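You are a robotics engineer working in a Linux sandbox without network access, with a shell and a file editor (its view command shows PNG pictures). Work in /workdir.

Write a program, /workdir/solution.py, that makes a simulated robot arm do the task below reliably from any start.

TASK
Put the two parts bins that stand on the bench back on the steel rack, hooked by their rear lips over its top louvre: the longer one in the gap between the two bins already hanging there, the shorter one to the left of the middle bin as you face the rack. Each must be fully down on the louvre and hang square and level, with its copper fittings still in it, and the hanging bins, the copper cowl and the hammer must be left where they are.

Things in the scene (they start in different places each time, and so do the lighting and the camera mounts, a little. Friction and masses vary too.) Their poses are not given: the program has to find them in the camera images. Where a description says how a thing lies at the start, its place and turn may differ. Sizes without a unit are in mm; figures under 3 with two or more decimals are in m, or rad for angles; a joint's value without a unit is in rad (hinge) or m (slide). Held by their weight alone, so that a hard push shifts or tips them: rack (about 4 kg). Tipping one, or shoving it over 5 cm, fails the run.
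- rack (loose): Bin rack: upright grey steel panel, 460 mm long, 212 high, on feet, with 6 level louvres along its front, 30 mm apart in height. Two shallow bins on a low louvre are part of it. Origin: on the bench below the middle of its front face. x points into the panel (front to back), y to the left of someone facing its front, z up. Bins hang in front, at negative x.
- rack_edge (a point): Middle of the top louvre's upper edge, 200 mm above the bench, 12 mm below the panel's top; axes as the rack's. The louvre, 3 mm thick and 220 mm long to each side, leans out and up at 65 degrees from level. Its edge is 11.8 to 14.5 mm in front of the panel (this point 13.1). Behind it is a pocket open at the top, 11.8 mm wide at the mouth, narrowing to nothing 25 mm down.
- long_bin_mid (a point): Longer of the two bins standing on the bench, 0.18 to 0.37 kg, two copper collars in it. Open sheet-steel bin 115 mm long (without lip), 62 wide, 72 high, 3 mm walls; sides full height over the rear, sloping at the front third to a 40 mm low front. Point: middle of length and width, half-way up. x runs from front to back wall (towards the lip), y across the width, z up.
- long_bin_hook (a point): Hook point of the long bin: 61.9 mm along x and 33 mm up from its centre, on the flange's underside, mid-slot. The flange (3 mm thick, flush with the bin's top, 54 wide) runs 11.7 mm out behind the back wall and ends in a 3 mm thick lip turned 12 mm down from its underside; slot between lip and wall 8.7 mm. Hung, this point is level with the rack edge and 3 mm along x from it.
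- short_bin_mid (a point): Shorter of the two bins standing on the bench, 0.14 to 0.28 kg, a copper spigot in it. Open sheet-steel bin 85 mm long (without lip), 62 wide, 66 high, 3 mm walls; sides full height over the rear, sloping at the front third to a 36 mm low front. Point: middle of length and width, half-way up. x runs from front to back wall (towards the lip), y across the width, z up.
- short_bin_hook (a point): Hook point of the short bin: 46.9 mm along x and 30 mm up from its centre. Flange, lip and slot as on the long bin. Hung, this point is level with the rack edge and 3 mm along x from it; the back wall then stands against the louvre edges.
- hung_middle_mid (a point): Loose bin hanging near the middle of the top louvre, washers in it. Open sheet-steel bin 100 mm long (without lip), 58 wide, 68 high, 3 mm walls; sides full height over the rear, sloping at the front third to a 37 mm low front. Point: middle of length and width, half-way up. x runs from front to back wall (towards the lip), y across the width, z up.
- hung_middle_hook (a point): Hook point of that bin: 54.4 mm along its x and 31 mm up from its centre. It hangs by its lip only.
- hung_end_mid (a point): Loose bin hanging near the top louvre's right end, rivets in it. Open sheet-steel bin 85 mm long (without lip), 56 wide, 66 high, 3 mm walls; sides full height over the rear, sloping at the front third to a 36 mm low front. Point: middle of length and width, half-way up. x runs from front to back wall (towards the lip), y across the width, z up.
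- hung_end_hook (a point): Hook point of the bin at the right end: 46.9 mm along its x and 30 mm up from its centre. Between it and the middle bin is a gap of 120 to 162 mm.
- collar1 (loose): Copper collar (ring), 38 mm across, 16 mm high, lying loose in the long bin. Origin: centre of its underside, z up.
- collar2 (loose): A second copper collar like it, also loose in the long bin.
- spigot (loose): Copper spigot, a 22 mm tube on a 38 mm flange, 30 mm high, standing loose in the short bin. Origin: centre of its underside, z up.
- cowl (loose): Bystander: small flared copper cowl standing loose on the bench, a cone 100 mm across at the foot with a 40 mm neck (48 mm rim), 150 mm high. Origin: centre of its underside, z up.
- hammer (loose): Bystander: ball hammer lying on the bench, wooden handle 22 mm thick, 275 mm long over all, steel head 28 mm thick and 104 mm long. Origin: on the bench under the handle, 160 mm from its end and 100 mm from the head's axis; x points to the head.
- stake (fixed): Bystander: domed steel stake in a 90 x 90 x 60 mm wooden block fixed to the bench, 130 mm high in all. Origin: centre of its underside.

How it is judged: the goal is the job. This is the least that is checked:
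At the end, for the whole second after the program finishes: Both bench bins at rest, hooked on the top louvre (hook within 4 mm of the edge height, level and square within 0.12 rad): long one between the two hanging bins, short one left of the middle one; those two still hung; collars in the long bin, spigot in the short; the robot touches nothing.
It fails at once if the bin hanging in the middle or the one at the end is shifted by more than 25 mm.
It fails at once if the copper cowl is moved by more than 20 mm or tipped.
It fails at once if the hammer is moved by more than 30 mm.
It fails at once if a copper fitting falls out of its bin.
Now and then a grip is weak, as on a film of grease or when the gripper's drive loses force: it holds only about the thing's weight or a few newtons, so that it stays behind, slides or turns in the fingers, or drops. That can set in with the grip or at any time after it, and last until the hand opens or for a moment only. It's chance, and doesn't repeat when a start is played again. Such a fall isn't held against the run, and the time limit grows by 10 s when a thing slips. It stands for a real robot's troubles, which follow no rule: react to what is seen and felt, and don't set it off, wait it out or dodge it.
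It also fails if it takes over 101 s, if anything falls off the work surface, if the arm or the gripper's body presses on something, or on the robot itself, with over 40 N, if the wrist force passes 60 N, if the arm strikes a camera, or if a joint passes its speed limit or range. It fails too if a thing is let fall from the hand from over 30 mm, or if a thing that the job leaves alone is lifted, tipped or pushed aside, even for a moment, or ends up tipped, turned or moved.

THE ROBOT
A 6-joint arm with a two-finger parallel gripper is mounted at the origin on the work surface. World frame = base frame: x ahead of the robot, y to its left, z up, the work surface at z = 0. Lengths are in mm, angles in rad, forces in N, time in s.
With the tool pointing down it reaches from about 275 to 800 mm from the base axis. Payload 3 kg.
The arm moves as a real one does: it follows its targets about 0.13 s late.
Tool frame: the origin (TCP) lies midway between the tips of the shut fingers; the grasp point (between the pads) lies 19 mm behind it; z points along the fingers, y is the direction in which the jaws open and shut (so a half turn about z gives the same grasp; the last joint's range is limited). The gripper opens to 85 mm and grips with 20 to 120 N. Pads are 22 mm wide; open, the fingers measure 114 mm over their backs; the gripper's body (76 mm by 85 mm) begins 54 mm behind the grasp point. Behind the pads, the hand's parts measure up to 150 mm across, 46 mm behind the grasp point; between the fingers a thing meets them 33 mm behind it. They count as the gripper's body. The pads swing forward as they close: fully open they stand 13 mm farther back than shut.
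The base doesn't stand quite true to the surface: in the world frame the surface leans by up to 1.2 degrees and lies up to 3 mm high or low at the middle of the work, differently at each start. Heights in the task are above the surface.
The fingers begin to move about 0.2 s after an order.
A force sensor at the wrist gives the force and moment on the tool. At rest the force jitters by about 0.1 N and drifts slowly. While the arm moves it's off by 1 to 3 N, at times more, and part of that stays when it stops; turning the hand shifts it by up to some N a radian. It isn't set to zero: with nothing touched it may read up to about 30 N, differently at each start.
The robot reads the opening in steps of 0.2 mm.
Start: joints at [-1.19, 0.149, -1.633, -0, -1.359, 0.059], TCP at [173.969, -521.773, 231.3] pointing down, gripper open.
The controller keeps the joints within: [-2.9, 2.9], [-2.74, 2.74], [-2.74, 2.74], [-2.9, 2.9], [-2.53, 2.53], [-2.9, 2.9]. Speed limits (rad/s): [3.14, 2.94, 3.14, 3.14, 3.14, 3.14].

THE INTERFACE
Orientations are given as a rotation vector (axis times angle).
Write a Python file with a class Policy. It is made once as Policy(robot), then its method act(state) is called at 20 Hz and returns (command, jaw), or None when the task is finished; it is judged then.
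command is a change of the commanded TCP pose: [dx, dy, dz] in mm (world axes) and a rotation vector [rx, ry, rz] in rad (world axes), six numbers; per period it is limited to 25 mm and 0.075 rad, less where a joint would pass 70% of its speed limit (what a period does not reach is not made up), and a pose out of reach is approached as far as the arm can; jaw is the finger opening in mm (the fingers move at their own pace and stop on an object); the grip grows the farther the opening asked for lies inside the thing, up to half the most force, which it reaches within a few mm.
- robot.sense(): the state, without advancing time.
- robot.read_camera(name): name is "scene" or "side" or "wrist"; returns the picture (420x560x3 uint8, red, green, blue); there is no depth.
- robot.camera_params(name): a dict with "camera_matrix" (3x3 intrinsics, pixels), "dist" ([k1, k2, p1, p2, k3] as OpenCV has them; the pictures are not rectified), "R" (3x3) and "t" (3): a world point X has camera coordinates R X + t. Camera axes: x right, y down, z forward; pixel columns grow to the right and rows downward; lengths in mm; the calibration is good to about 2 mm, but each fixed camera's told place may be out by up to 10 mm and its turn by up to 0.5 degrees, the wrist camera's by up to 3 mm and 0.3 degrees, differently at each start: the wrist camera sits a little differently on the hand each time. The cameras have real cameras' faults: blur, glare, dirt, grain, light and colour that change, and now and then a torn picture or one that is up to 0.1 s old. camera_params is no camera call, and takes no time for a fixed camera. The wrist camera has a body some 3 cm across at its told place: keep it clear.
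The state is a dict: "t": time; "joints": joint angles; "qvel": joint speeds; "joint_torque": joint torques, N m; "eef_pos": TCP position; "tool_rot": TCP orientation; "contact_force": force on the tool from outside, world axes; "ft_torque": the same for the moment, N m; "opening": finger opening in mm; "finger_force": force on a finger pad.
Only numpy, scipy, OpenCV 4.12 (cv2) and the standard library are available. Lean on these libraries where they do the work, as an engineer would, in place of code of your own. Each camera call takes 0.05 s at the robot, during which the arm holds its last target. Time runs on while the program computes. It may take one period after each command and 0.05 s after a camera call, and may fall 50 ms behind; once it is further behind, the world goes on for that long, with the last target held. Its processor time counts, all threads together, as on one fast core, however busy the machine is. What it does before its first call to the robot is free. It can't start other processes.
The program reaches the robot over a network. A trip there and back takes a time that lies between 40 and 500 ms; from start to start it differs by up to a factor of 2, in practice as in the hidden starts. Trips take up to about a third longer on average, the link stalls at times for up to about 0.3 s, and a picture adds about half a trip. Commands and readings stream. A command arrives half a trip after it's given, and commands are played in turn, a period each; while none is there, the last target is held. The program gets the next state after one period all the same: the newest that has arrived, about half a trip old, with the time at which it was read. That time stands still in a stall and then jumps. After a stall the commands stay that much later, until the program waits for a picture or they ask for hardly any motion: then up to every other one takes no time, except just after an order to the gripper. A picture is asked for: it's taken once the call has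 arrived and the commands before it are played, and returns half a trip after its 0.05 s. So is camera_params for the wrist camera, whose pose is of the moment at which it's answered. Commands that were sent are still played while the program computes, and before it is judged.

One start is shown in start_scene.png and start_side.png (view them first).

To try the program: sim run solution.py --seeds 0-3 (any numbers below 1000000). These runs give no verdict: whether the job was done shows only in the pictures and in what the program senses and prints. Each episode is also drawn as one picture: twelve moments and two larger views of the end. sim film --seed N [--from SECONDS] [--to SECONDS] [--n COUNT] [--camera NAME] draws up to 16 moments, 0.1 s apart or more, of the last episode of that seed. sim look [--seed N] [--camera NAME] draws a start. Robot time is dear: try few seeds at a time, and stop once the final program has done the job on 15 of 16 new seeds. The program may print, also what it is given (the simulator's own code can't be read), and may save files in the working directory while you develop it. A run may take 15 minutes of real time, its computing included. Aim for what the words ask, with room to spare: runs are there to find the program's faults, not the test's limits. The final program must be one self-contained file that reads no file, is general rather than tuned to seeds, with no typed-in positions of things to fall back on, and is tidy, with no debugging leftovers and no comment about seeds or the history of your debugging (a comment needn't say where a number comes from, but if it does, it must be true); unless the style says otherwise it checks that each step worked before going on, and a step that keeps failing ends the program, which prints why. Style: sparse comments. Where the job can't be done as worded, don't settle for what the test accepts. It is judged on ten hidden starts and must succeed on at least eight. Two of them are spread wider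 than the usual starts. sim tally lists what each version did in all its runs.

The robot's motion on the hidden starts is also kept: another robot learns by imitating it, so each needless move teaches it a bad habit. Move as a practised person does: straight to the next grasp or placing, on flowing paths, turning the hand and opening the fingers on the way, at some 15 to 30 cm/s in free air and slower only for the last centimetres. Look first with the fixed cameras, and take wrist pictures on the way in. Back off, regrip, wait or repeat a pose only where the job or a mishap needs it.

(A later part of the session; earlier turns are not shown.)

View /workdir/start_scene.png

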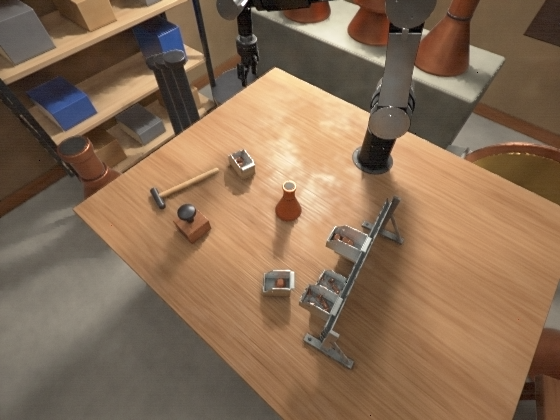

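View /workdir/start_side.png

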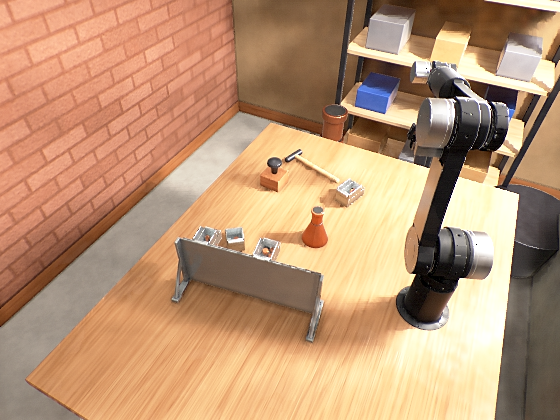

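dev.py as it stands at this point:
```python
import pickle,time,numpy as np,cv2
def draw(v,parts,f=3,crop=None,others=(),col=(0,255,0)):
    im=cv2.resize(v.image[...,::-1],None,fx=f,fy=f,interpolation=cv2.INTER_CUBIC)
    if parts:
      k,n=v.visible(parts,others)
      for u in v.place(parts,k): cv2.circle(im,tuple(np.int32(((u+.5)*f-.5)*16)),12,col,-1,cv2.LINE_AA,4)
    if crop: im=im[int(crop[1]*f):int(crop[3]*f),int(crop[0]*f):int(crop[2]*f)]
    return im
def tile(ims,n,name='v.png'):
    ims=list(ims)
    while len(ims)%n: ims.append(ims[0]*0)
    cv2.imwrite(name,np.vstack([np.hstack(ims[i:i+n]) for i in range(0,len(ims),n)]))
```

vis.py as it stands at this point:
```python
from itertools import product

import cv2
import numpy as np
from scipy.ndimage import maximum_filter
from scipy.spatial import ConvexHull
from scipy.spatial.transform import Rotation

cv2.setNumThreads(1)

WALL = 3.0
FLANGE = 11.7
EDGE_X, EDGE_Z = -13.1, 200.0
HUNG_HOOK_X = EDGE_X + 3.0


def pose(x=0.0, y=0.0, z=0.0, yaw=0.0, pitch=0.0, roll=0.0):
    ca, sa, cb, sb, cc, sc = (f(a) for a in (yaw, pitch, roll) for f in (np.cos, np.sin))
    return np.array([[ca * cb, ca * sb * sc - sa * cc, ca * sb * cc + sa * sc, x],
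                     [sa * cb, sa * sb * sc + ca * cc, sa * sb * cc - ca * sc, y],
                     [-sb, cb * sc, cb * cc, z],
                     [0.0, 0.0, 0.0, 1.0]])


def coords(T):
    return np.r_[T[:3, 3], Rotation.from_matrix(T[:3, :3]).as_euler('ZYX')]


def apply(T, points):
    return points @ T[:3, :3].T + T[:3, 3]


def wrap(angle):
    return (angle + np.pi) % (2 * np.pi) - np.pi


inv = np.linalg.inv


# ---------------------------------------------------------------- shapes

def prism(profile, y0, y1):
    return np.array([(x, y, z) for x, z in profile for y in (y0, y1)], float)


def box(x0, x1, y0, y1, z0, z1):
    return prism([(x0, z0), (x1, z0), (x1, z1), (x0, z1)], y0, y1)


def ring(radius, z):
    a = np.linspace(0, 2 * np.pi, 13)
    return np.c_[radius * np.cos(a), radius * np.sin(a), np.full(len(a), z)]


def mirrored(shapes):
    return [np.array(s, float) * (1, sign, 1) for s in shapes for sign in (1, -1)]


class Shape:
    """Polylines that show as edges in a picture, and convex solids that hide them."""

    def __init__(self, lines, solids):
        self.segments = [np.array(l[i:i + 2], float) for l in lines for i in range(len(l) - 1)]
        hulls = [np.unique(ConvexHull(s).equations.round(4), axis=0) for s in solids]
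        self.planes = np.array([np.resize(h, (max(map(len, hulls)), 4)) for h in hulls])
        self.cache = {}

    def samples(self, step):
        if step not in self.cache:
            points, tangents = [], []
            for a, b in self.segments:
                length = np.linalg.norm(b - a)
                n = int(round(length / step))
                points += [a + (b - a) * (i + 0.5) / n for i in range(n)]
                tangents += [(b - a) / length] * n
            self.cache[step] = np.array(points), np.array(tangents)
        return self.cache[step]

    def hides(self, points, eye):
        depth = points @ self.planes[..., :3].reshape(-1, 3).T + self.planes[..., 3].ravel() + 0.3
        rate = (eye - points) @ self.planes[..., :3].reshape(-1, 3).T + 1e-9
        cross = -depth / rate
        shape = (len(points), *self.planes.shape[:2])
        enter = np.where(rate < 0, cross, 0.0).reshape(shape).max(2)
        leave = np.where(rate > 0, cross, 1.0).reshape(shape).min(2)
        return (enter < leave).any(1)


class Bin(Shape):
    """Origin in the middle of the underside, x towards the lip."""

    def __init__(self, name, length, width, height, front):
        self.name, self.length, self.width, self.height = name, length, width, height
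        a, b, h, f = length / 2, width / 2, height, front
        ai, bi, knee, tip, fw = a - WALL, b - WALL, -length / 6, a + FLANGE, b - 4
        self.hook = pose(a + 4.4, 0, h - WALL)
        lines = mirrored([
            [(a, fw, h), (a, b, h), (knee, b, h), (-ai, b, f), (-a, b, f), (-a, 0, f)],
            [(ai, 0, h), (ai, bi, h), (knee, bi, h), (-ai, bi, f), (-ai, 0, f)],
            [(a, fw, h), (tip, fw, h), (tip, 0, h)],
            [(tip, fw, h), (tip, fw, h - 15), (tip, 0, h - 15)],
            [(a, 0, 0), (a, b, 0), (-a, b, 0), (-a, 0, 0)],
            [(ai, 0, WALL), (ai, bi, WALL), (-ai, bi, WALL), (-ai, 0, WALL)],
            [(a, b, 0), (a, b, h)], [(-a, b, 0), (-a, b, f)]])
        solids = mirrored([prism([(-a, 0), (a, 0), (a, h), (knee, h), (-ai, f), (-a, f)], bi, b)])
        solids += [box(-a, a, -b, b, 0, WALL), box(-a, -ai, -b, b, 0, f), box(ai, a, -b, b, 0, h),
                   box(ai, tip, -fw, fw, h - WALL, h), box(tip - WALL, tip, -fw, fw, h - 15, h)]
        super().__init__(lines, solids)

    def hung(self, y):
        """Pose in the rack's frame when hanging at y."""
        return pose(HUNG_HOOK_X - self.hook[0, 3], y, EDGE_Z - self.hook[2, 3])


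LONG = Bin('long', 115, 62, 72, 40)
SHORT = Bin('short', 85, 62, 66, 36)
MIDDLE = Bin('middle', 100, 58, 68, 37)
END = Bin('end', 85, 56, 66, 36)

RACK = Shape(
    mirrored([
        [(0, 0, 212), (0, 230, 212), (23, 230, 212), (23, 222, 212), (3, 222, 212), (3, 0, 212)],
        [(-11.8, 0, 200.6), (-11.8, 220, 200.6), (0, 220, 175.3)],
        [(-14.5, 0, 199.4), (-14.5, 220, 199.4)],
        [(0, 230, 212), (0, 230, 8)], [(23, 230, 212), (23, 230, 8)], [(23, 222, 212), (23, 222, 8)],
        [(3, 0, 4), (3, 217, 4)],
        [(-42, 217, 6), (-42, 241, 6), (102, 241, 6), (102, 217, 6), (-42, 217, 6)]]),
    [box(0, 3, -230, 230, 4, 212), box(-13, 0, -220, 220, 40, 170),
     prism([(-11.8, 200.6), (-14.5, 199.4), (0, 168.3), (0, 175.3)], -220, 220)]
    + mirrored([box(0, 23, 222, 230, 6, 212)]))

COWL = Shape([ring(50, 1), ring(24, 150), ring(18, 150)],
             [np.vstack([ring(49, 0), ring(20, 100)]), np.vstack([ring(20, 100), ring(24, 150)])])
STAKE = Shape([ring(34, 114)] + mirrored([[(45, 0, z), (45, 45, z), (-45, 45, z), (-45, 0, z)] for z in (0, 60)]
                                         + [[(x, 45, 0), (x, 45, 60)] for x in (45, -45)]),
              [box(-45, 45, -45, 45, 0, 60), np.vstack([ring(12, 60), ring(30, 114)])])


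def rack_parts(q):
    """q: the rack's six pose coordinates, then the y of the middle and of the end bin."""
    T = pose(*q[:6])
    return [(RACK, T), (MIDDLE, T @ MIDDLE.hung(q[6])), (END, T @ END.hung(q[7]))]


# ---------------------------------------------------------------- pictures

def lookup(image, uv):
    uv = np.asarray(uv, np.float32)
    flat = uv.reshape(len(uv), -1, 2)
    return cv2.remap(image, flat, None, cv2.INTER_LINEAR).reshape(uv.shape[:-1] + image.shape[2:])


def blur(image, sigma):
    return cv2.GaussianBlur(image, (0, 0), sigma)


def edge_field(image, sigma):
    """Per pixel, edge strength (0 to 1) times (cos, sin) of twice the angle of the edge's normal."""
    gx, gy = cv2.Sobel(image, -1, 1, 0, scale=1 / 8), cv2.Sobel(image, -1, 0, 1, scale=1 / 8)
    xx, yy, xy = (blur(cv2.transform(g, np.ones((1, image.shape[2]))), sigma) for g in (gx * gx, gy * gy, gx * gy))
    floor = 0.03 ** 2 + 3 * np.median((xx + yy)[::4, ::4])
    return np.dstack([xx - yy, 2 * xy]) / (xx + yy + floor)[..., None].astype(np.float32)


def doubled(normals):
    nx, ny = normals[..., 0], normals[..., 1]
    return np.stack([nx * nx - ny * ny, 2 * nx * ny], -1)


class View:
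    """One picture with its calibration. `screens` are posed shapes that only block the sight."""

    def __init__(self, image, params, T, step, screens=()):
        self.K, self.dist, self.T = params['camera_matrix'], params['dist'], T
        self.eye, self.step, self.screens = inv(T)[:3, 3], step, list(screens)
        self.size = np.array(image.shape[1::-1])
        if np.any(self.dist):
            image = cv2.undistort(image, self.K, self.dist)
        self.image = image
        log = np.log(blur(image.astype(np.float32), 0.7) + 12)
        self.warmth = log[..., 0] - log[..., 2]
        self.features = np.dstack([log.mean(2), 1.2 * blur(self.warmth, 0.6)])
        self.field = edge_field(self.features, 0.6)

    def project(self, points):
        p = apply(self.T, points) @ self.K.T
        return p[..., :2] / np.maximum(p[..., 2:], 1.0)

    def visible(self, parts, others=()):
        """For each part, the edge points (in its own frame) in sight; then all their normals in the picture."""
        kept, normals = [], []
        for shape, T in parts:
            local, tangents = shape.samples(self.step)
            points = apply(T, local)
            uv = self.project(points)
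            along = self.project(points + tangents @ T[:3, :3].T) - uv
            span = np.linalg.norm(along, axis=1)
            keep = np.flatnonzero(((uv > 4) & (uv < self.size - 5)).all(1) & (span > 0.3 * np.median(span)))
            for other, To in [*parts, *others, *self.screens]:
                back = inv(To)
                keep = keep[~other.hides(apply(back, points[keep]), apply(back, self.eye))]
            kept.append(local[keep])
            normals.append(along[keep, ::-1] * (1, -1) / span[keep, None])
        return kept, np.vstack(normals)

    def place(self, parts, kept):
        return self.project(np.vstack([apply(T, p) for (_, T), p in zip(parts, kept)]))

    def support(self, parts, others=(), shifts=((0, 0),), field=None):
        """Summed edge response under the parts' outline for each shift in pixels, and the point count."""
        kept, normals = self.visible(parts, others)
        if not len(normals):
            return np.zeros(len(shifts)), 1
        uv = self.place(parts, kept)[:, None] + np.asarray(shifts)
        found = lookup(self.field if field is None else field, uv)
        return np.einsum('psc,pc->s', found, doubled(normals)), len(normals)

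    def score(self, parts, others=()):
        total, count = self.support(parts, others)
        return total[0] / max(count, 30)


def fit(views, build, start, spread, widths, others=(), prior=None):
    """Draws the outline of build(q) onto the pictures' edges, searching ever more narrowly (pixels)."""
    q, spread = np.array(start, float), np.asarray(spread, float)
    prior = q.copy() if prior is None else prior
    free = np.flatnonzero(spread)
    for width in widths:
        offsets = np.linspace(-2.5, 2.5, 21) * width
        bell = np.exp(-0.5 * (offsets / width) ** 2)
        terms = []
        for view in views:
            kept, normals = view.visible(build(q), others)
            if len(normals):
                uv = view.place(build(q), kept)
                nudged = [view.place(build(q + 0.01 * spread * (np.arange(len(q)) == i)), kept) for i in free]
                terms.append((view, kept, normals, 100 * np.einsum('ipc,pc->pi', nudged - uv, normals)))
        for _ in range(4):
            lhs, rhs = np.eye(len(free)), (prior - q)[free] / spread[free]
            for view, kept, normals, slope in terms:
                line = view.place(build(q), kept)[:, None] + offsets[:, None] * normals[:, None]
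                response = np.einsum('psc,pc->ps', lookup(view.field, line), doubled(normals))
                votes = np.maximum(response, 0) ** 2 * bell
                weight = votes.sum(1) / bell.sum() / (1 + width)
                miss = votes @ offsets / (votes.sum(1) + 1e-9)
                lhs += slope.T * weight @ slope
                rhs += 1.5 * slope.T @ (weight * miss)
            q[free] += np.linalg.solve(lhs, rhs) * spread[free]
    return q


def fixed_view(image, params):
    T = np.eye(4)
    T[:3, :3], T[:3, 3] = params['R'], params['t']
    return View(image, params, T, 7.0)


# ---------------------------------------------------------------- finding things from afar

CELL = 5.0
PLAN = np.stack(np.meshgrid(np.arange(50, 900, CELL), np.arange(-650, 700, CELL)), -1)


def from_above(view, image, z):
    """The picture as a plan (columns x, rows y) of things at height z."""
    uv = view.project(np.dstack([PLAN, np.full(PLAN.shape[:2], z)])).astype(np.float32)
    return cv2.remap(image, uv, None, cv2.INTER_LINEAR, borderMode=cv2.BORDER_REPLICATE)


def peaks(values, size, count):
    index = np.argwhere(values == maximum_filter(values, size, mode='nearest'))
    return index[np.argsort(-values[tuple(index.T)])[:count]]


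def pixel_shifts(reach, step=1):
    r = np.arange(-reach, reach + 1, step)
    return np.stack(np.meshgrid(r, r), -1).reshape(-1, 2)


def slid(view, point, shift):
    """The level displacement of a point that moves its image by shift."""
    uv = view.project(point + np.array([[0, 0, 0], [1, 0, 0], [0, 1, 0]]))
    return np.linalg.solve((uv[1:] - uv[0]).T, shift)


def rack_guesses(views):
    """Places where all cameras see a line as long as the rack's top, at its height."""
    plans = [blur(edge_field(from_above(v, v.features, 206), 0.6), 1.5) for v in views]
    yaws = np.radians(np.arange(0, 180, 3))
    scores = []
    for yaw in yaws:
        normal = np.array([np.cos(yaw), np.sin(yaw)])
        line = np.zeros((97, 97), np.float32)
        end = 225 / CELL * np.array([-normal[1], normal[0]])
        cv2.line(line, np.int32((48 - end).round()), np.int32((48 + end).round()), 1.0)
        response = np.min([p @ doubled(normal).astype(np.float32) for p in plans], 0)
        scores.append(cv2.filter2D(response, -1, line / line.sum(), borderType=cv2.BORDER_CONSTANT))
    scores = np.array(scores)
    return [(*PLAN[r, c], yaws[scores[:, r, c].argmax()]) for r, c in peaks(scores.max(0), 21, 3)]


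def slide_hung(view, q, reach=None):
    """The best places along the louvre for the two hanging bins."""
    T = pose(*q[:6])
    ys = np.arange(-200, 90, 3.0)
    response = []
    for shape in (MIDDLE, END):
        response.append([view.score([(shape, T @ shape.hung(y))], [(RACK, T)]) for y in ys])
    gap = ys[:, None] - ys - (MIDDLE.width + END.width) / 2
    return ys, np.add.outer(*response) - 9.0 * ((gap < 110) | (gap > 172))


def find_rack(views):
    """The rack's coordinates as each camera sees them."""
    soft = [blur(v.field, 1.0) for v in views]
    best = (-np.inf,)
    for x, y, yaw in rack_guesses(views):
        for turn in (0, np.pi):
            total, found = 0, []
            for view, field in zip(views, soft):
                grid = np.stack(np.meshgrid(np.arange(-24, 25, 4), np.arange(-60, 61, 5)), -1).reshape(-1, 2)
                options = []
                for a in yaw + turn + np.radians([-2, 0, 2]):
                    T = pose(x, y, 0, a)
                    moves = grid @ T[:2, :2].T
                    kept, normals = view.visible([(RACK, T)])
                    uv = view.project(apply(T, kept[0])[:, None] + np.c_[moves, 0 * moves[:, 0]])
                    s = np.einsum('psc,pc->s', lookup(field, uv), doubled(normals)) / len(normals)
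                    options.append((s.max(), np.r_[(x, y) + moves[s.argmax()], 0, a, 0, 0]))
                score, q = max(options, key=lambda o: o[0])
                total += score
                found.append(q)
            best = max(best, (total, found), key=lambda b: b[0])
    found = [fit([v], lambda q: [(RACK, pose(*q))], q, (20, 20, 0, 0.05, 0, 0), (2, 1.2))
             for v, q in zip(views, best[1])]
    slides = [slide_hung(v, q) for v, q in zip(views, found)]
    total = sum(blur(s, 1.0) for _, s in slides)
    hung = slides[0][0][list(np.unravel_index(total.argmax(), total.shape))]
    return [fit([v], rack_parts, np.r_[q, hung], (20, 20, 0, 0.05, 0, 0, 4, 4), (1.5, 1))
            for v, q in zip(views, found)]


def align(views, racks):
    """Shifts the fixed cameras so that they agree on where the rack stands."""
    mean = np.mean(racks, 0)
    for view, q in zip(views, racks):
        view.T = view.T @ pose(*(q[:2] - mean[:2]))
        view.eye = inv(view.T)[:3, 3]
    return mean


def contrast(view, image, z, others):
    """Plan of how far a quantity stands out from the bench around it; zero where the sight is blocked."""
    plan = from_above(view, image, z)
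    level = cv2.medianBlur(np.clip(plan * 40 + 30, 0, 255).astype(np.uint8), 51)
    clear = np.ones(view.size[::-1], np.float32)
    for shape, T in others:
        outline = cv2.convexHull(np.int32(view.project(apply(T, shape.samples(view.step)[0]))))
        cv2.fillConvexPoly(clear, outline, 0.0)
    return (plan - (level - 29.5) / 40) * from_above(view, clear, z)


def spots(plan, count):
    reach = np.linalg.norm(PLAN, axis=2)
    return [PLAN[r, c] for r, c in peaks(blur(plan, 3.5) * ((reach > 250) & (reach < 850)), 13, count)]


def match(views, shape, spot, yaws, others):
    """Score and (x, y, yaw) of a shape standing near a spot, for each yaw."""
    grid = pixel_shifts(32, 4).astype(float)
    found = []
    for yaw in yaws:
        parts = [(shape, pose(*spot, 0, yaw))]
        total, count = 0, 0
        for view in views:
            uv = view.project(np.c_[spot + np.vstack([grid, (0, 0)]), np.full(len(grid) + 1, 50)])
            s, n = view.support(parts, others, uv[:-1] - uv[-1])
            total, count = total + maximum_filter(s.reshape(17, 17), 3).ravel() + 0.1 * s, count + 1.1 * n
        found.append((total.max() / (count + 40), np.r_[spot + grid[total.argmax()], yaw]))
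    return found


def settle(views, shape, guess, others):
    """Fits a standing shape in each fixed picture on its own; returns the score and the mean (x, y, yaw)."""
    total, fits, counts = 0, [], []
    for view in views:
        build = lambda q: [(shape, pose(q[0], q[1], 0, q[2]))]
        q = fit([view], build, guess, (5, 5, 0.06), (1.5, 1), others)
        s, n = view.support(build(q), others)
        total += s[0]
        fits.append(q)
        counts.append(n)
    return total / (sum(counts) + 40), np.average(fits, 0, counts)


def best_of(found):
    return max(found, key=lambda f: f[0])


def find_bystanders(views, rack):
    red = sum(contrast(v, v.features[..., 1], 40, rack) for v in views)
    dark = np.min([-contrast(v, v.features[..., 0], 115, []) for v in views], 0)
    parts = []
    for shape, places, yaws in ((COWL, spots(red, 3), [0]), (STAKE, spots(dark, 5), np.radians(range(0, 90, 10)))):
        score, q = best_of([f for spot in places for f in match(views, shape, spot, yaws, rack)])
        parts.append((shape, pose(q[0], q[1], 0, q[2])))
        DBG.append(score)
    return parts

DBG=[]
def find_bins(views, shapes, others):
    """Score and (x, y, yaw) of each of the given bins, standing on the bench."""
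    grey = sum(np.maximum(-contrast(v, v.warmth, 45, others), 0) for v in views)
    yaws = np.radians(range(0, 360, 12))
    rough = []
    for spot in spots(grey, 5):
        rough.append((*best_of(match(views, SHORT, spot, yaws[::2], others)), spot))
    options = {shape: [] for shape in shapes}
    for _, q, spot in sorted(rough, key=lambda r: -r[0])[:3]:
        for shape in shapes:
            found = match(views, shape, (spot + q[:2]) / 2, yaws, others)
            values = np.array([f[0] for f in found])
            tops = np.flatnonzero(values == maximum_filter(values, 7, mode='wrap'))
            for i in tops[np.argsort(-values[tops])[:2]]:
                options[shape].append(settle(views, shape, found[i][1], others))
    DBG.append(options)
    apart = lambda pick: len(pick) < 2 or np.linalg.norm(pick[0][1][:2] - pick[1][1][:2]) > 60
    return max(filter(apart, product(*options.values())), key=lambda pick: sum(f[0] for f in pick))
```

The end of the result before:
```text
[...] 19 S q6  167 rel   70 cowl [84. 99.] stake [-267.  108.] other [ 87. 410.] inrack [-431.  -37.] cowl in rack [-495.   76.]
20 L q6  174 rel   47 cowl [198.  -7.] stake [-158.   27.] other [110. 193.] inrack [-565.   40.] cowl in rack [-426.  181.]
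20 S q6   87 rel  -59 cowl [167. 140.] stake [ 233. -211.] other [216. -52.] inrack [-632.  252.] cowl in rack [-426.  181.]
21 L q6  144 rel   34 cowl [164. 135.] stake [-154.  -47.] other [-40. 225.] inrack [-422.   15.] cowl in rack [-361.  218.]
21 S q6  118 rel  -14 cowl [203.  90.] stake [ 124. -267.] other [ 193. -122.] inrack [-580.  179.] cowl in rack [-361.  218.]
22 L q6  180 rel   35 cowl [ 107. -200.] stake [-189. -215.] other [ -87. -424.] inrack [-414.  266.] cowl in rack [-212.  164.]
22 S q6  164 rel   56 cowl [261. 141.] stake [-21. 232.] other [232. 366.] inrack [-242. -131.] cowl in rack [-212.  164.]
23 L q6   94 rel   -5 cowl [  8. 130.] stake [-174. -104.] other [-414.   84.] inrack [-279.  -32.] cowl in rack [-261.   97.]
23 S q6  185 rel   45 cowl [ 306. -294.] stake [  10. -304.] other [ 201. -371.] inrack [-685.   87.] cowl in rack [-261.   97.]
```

```bash
cd /workdir; python3 - <<'E'
s=open('vis.py').read()
s=s.replace("        DBG.append(score)\n","").replace("DBG=[]\n","\n").replace("    DBG.append(options)\n","")
s=s.replace("dark = np.min([-contrast(v, v.features[..., 0], 115, []) for v in views], 0)","dark = np.min([-contrast(v, v.features[..., 0], 115, rack) for v in views], 0)")
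s=s.replace("spots(red, 3)","spots(red, 4)")
s=s.replace("""        score, q = best_of([f for spot in places for f in match(views, shape, spot, yaws, rack)])
""","""        _, q = best_of([f for spot in places for f in match(views, shape, spot, yaws, rack)])
        _, q = best_of(match(views, shape, q[:2], q[2:], rack))
""")
s=s.replace("""        self.cache = {}
""","""        self.hull = ConvexHull(np.vstack(solids)).equations
        self.cache = {}
""")
open('vis.py','w').write(s)
E
cat > ctl.py <<'E'


# ---------------------------------------------------------------- the hand
# The hand's frame has its origin at the TCP, z up the fingers and x away from the wrist camera.

FLIP = np.diag([-1.0, 1.0, -1.0, 1.0])
GRIP_X, GRIP_DEPTH = 6.0, 38.0
JAW_OPEN, JAW_SHUT, JAW_RELEASE = 82.0, 52.0, 73.0
LOOK_Z = 210.0


def hand_pose(state):
    T = np.eye(4)
    T[:3, :3], T[:3, 3] = Rotation.from_rotvec(state['tool_rot']).as_matrix(), state['eef_pos']
    return T @ FLIP


def slab(half_x, profile):
    return np.array([(x, y, z) for y, z in profile for x in (-half_x, half_x)], float)


def hand_solids(opening):
    y, z = opening / 2, 13 * (opening / 85) ** 2.5
    return mirrored([slab(12, [(y - 1, z - 1), (y + 10, z - 1), (y + 15, z + 36), (y - 1, z + 45)]),
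                     slab(20, [(y + 2, z + 36), (y + 16, z + 36), (y + 33, z + 50), (y + 26, z + 66), (10, 85)])]
                    ) + [box(-39, 39, -43, 43, 71, 130)]


def hand_points(opening, camera):
    body = [box(-39, 39, -43, 43, z, z + 25) for z in range(75, 230, 50)]
    lens = camera + 16 * np.vstack([np.eye(3), -np.eye(3)])
    solids = hand_solids(opening) + body
    return np.vstack([*solids, *((s + np.roll(s, k, 0)) / 2 for s in solids for k in (1, 2)), lens])


def clearance(points, route, obstacles):
    """Least distance between points carried along a route and the obstacles' hulls."""
    cloud = np.vstack([apply(pose(*c), points) for c in route])
    gaps = []
    for shape, T in obstacles:
        local = apply(inv(T), cloud)
        gaps.append((local @ shape.hull[:, :3].T + shape.hull[:, 3]).max(1).min())
    return min(gaps)


def reachable(T):
    """Coordinates of a hand pose, with the yaw in the span that the last joint can turn through."""
    c = coords(T)
    behind = np.arctan2(c[1], c[0]) + np.pi
    c[3] = behind + np.clip(wrap(c[3] - behind), -2.85, 2.85)
    return c


# ---------------------------------------------------------------- paths

DT = 0.05
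METRIC = np.array([1, 1, 1, 220, 220, 220.0])
CRUISE, ACCEL = 270.0, 600.0


def rounded(corners, radius):
    """Closely spaced points along a polyline with rounded corners."""
    corners = np.array(corners) * METRIC
    points = [corners[:1]]
    for before, at, after in zip(corners, corners[1:], corners[2:]):
        a, b = (at + (p - at) * min(0.5 if inner else 0.9, radius / (np.linalg.norm(p - at) + 1e-9))
                for p, inner in ((before, len(points) > 1), (after, len(points) < len(corners) - 2)))
        u = np.linspace(0, 1, 40)[:, None]
        points.append((1 - u) ** 2 * a + 2 * u * (1 - u) * at + u ** 2 * b)
    points = np.vstack(points + [corners[-1:]])
    s = np.r_[0, np.cumsum(np.linalg.norm(np.diff(points, axis=0), axis=1) + 1e-9)]
    return interp1d(s, points, axis=0)(np.linspace(0, s[-1], max(int(s[-1]), 20))) / METRIC


def timed(path, start_speed=CRUISE, end_speed=CRUISE):
    """One pose per period along a path; the given speeds hold over its first and last 10 mm."""
    steps = np.diff(path * METRIC, axis=0)
    ds = np.linalg.norm(steps, axis=1) + 1e-9
    s = np.r_[0, np.cumsum(ds)]
    bend = np.linalg.norm(np.diff(steps / ds[:, None], axis=0), axis=1) / ds[1:]
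    v = np.r_[0, np.minimum(CRUISE, np.sqrt(1.5 * ACCEL / (bend + 1e-9))), 0]
    v = np.minimum(v, np.where(s < 10, start_speed, CRUISE))
    v = np.minimum(v, np.where(s > s[-1] - 10, end_speed, CRUISE))
    v = np.sqrt((v ** 2 + 2 * ACCEL * np.abs(s[:, None] - s)).min(1))
    t = np.r_[0, np.cumsum(2 * ds / (v[1:] + v[:-1] + 1e-6))]
    poses = interp1d(t, path, axis=0)(np.linspace(0, t[-1], int(t[-1] / DT) + 2))
    return uniform_filter1d(np.vstack([poses, poses[-1:]]), 3, axis=0, mode='nearest')


def raised(c, dz):
    return c + np.array([0, 0, dz, 0, 0, 0])


def clearest(options, gap, enough):
    """The first option with enough clearance, or else the one with the most."""
    gaps = []
    for option in options:
        gaps.append(gap(option))
        if gaps[-1] >= enough:
            return option
    return options[int(np.argmax(np.array(gaps) - 0.02 * np.arange(len(gaps))))]


# ---------------------------------------------------------------- finding things from close by

def translations(*axes):
    return np.stack(np.meshgrid(*axes, indexing='ij'), -1).astype(float)


def seek(view, parts, moves, others=(), count=2):
    """The translations out of a grid that bring the parts' outline nearest to edges, with their scores."""
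    kept, normals = view.visible(parts, others)
    if not len(normals):
        return [(0.0, np.zeros(3))]
    points = np.vstack([apply(T, p) for (_, T), p in zip(parts, kept)])[::3]
    found = lookup(view.soft, view.project(points[:, None] + moves.reshape(-1, 3)))
    score = np.einsum('psc,pc->s', found, doubled(normals[::3])).reshape(moves.shape[:-1]) / max(len(points), 20)
    return [(score[tuple(i)], moves[tuple(i)]) for i in peaks(score, 3, count)]


def locate_standing(view, shape, T, yaws, reach):
    """Score and pose of a bin standing on the bench near T."""
    c, r = coords(T), np.arange(-reach, reach + 1, 3)
    starts = []
    for yaw in c[3] + np.asarray(yaws):
        score, move = seek(view, [(shape, pose(*c[:3], yaw))], translations(r, r, [0]))[0]
        starts.append((score, np.r_[c[:3] + move, yaw, 0, 0]))
    build = lambda q: [(shape, pose(*q))]
    fits = [fit([view], build, q, (10, 10, 6, 0.1, 0.01, 0.01), (3, 2, 1.2, 1))
            for _, q in sorted(starts, key=lambda s: -s[0])[:3]]
    return best_of([(view.score(build(q)), pose(*q)) for q in fits])


def locate_held(view, shape, hand, grip, pitches):
    """Score and pose in the hand's frame of a held bin that was last at `grip`."""
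    pivot = pose(0, 0, 24)
    build = lambda q: [(shape, hand @ pivot @ pose(*q) @ inv(pivot) @ grip)]
    reach = 12 if len(pitches) > 1 else 4
    moves = translations(np.arange(-reach, reach + 1, 2), [-3, 0, 3], np.arange(-2 * reach, 5, 4))
    starts = []
    for pitch in pitches:
        score, move = seek(view, build([0, 0, 0, 0, pitch, 0]), moves @ hand[:3, :3].T)[0]
        starts.append((score, np.r_[move @ hand[:3, :3], 0, pitch, 0]))
    starts = [np.zeros(6)] + [q for _, q in sorted(starts, key=lambda s: -s[0])[:2]]
    fits = [fit([view], build, q, (5, 3, 5, 0.01, 0.05, 0.01), (4, 2.5, 1.5, 1)) for q in starts]
    return best_of([(view.score(build(q)), inv(hand) @ build(q)[0][1]) for q in fits])


RACK_SPREAD = np.array([10, 10, 6, 0.02, 0.01, 0.01, 5, 5])


def locate_rack(view, q, reach):
    """Score and coordinates of the rack, known beforehand to within reach."""
    r = np.arange(-reach, reach + 1, 2)
    starts = [q + np.r_[move, np.zeros(5)] for _, move in seek(view, rack_parts(q), translations(r, r, r[::2] / 2), count=3)]
    fits = [fit([view], rack_parts, start, RACK_SPREAD, (6, 4, 2.5, 1.5, 1)) for start in starts]
    return best_of([(view.score(rack_parts(f)), f) for f in fits])


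# ---------------------------------------------------------------- the job

class Mishap(Exception):
    """A step did not work."""


class Policy:
    def __init__(self, robot):
        self.robot = robot
        self.state = None
        self.steps = self.job()

    def act(self, state):
        self.state = state
        try:
            return next(self.steps, None)
        except Mishap as why:
            print('Stopped:', why)
            return None

    def command(self, target):
        turn = Rotation.from_matrix(pose(*target)[:3, :3] @ pose(*self.target)[:3, :3].T).as_rotvec()
        step = np.r_[target[:3] - self.target[:3], turn]
        self.target = np.array(target)
        return step, self.jaw

    def move(self, *corners, radius=60, **speeds):
        for target in timed(rounded([self.target, *corners], radius), **speeds):
            yield self.command(target)

    def hold(self, seconds):
        for _ in range(round(seconds / DT)):
            yield self.command(self.target)

    def look(self):
        image = self.robot.read_camera('wrist')
        self.state = self.robot.sense()
        hand = hand_pose(self.state)
        fingers = Shape([], hand_solids(self.state['opening']))
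        view = View(image, self.lens, inv(hand @ self.mount), 2.5, [(fingers, hand)])
        view.soft = blur(view.field, 2.5)
        return view, hand

    def survey(self):
        views = [fixed_view(self.robot.read_camera(n), self.robot.camera_params(n)) for n in ('scene', 'side')]
        self.lens = self.robot.camera_params('wrist')
        camera = np.eye(4)
        camera[:3, :3], camera[:3, 3] = self.lens['R'], self.lens['t']
        self.mount = inv(camera @ hand_pose(self.robot.sense()))
        self.rack = align(views, find_rack(views))
        self.bystanders = find_bystanders(views, rack_parts(self.rack))
        found = find_bins(views, (LONG, SHORT), rack_parts(self.rack) + self.bystanders)
        self.bins = {shape: pose(q[0], q[1], 0, q[2]) for shape, (_, q) in zip((LONG, SHORT), found)}

    def slot(self, shape):
        middle, end = self.rack[6:]
        if shape is LONG:
            y = (middle - MIDDLE.width / 2 + end + END.width / 2) / 2
        else:
            y = middle + MIDDLE.width / 2 + 36 + shape.width / 2
        return pose(*self.rack[:6]) @ shape.hung(y)

    def job(self):
        self.target, self.jaw = reachable(hand_pose(self.state)), JAW_OPEN
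        self.survey()
        for shape in (LONG, SHORT):
            T = self.bins[shape]
            grasp = pose(GRIP_X, 0, shape.height - GRIP_DEPTH)
            c = reachable(T @ grasp); c[2] = LOOK_Z
            self.jaw = JAW_OPEN
            yield from self.move(c)
            yield from self.hold(0.1)
            view, hand = self.look()
            score, T = locate_standing(view, shape, T, np.radians([-10, -5, 0, 5, 10]), 30)
            self.note('stand', view, [(shape, T)], score, coords(T))
            c = reachable(T @ grasp); c[4:] = 0
            yield from self.move(raised(c, 80), c, end_speed=80)
            self.jaw = JAW_SHUT
            yield from self.hold(1.0)
            grip = inv(pose(*c)) @ T
            over = lambda dx, dz: reachable(pose(0, 0, dz) @ self.slot(shape) @ pose(dx) @ inv(grip))
            yield from self.move(raised(c, 225), over(-5, 90), start_speed=100)
            yield from self.hold(0.1)
            view, hand = self.look()
            score, grip = locate_held(view, shape, hand, grip, np.arange(-0.3, 0.31, 0.1))
            self.note('held', view, [(shape, hand @ grip)], score, coords(grip))
            view.screens.append((shape, hand @ grip))
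            score, self.rack = locate_rack(view, self.rack, 16)
            self.note('rack', view, rack_parts(self.rack), score, self.rack)
            first = view
            yield from self.move(over(-5, 22))
            yield from self.hold(0.1)
            view, hand = self.look()
            score, grip = locate_held(view, shape, hand, grip, [0])
            self.note('held', view, [(shape, hand @ grip)], score, coords(grip))
            view.screens.append((shape, hand @ grip))
            self.rack = fit([first, view], rack_parts, self.rack, RACK_SPREAD, (3, 2, 1.2, 1))
            self.note('rack', view, rack_parts(self.rack), view.score(rack_parts(self.rack)), self.rack)
            yield from self.move(over(-3, 14), over(-3, 9), over(-1, 4), radius=4, end_speed=30)
            for dz in (4, 3, 2, 1, 0, -1, -2):
                yield from self.move(over(-0.6, dz))
                yield from self.hold(0.6)
                print(dz, self.state['contact_force'] @ pose(*self.rack[:6])[:3, :3], self.state['ft_torque'] @ pose(*self.rack[:6])[:3, :3], self.state['eef_pos'] - self.target[:3])
            view, hand = self.look()
            score, grip = locate_held(view, shape, hand, grip, [0])
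            self.note('held', view, [(shape, hand @ grip)], score, coords(grip))
            self.jaw = JAW_RELEASE
            yield from self.hold(0.6)
            yield from self.move(raised(self.target, 75))
            yield from self.hold(0.1)
            view, hand = self.look()
            q = fit([view], lambda q: [(shape, self.slot(shape) @ pose(*q))], np.zeros(6), (3, 3, 3, .03, .03, .03), (4, 2.5, 1.5, 1))
            self.note('hung', view, [(shape, self.slot(shape) @ pose(*q))], 0, q)
E
sed -i 's/^from scipy.ndimage import maximum_filter/from scipy.interpolate import interp1d\nfrom scipy.ndimage import maximum_filter, uniform_filter1d/' vis.py
cat > hook.py <<'E'

import pickle, time
np.set_printoptions(precision=3,suppress=True,linewidth=200)
_P=Policy
class Policy(_P):
    def __init__(s,r):
        super().__init__(r); s.L=[];s.N=[];s.name='/workdir/d/r_%d.pkl'%time.time_ns();print(s.name)
    def note(s,tag,view,parts,*a):
        print('%.1f'%s.state['t'],tag,*a)
        s.N.append(dict(tag=tag,image=view.image,T=view.T,K=view.K,st=s.state,parts=[(getattr(p,'name','rack'),T) for p,T in parts],a=a))
    def act(s,st):
        r=None
        try:
            r=super().act(st)
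        finally:
            s.L.append((st,s.target.copy(),s.jaw))
            if r is None: pickle.dump((s.L,s.N),open(s.name,'wb'))
        return r
E
cat > run.sh <<'E'
cat vis.py ctl.py hook.py > dbg.py
sim run dbg.py --seeds $1 > run.log
python3 - <<'F'
import re,os
t=open('run.log').read()
for b in re.split(r'(?m)^(?=seed \d+:)',t):
    m=re.match(r'seed (\d+):.*?(/workdir/d/r_\S+)',b,re.S)
    if m and os.path.exists(m[2]): os.rename(m[2],f'd/s{m[1]}.pkl')
F
cat run.log
E
cat > show.py <<'E'
import sys; exec(open('vis.py').read()+open('ctl.py').read()); from dev import *
np.set_printoptions(precision=3,suppress=True,linewidth=200)
SH=dict(long=LONG,short=SHORT,middle=MIDDLE,end=END,rack=RACK)
def mk(n):
    hand=hand_pose(n['st'])
    v=View(n['image'],dict(camera_matrix=n['K'],dist=np.zeros(5)),n['T'],2.5,[(Shape([],hand_solids(n['st']['opening'])),hand)])
    v.soft=blur(v.field,2.5);return v,hand
def load(s): return pickle.load(open(f'd/s{s}.pkl','rb'))
def pics(s,f=1,raw=False):
    L,N=load(s);ims=[];i=0
    while i<len(N):
        n=N[i];v,h=mk(n);parts=[]
        while i<len(N) and N[i]['st']['t']==n['st']['t']: parts+=[(SH[a],T) for a,T in N[i]['parts']];i+=1
        im=draw(v,[] if raw else parts,f);cv2.putText(im,'%s %.1f'%(s,n['st']['t']),(5,20),0,.6,(255,0,0),2);ims.append(im)
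    return ims
if __name__=='__main__':
    ims=[]
    for s in sys.argv[1:]: ims+=pics(s)
    tile(ims,3 if len(ims)<13 else 4)
E
bash run.sh 2; python3 show.py 2
```

View /workdir/v.png

```text
seed 2: ran (43.51 s, 2.98 s of it while the program computed)
  peaks (forces smoothed over 0.04 s; joint_speed as a share of its limit): {'wrist_N': 42.71, 'joint_speed': 0.28}
  printed:
    /workdir/d/r_1799224047745563016.pkl
    6.5 stand 0.8369442788057747 [561.192 -43.656  -2.114   2.216  -0.009  -0.011]
    12.1 held 0.722640243676978 [ -2.296   0.975 -30.514  -0.005  -0.109  -0.01 ]
    12.1 rack 0.5968075806535008 [ 434.204  296.829    2.058    1.724   -0.016   -0.003   24.927 -173.22 ]
    13.7 held 0.7434675196738285 [ -2.326   0.97  -30.475  -0.006  -0.109  -0.011]
    13.7 rack 0.3321702725662006 [ 433.061  296.877    2.1      1.724   -0.017   -0.006   23.007 -175.604]
    4 [-16.341   7.769  14.451] [0.988 1.432 0.25 ] [ 1.038 -3.065  3.301]
    3 [-17.83    9.048  14.547] [1.229 1.639 0.283] [ 1.115 -3.031  4.285]
    2 [-12.833   7.356  13.526] [0.962 0.837 0.207] [ 1.386 -2.721  3.396]
    1 [-13.578   7.862  17.035] [1.053 0.92  0.221] [ 1.487 -2.666  4.117]
    0 [-15.153   7.737  25.575] [1.066 1.446 0.223] [ 1.632 -2.645  4.746]
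    -1 [-16.169   9.94   26.69 ] [1.469 1.608 0.264] [ 1.663 -2.63   5.734]
    -2 [-15.787  10.905  32.499] [1.793 1.749 0.271] [ 2.181 -2.763  6.273]
    20.5 held 0.6834825217252263 [  0.041   1.394 -33.702  -0.001  -0.121  -0.007]
    22.4 hung 0 [-1.687 -0.793  0.9    0.003 -0.002 -0.   ]
    25.5 stand 0.753875779894777 [ 402.248 -263.537   -4.629    1.146   -0.004    0.002]
    31.9 held 0.6892997887850141 [ -4.201   2.12  -30.202   0.     -0.044   0.006]
    31.9 rack 0.6286723762301258 [ 445.094  297.765    1.852    1.73    -0.02    -0.011   33.798 -175.604]
    33.4 held 0.7131433854525459 [ -3.557   2.087 -29.741  -0.002  -0.063   0.007]
    33.4 rack 0.5713501374229398 [ 445.397  300.27     4.234    1.734   -0.044   -0.008   36.05  -175.604]
    4 [ 4.133  1.342 -5.028] [ 0.081 -1.238 -0.033] [ 1.074 -0.62   0.903]
    3 [ 4.301  1.068 -4.827] [ 0.032 -1.281 -0.027] [ 1.356 -0.377  1.493]
    2 [ 6.08   0.841 -3.235] [-0.048 -1.652 -0.064] [ 1.656 -0.088  1.389]
    1 [ 7.012  1.033 -2.616] [-0.024 -1.764 -0.1  ] [1.782 0.038 1.847]
    0 [ 7.356 -0.031 -2.036] [-0.104 -1.92  -0.112] [1.922 0.17  1.641]
    -1 [8.247 1.999 2.12 ] [ 0.3   -2.165 -0.028] [2.045 0.305 2.316]
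    -2 [ 8.926  4.676 10.075] [ 0.739 -2.492  0.008] [2.048 0.898 2.84 ]
    40.1 held 0.717070694796123 [ -3.207   2.087 -30.138  -0.003  -0.067   0.007]
    42.1 hung 0 [ 0.254 -1.116 -0.121 -0.007  0.014  0.004]
seed 2 drawn, picture: /workdir/pics/film_28_2.png
1 run
```

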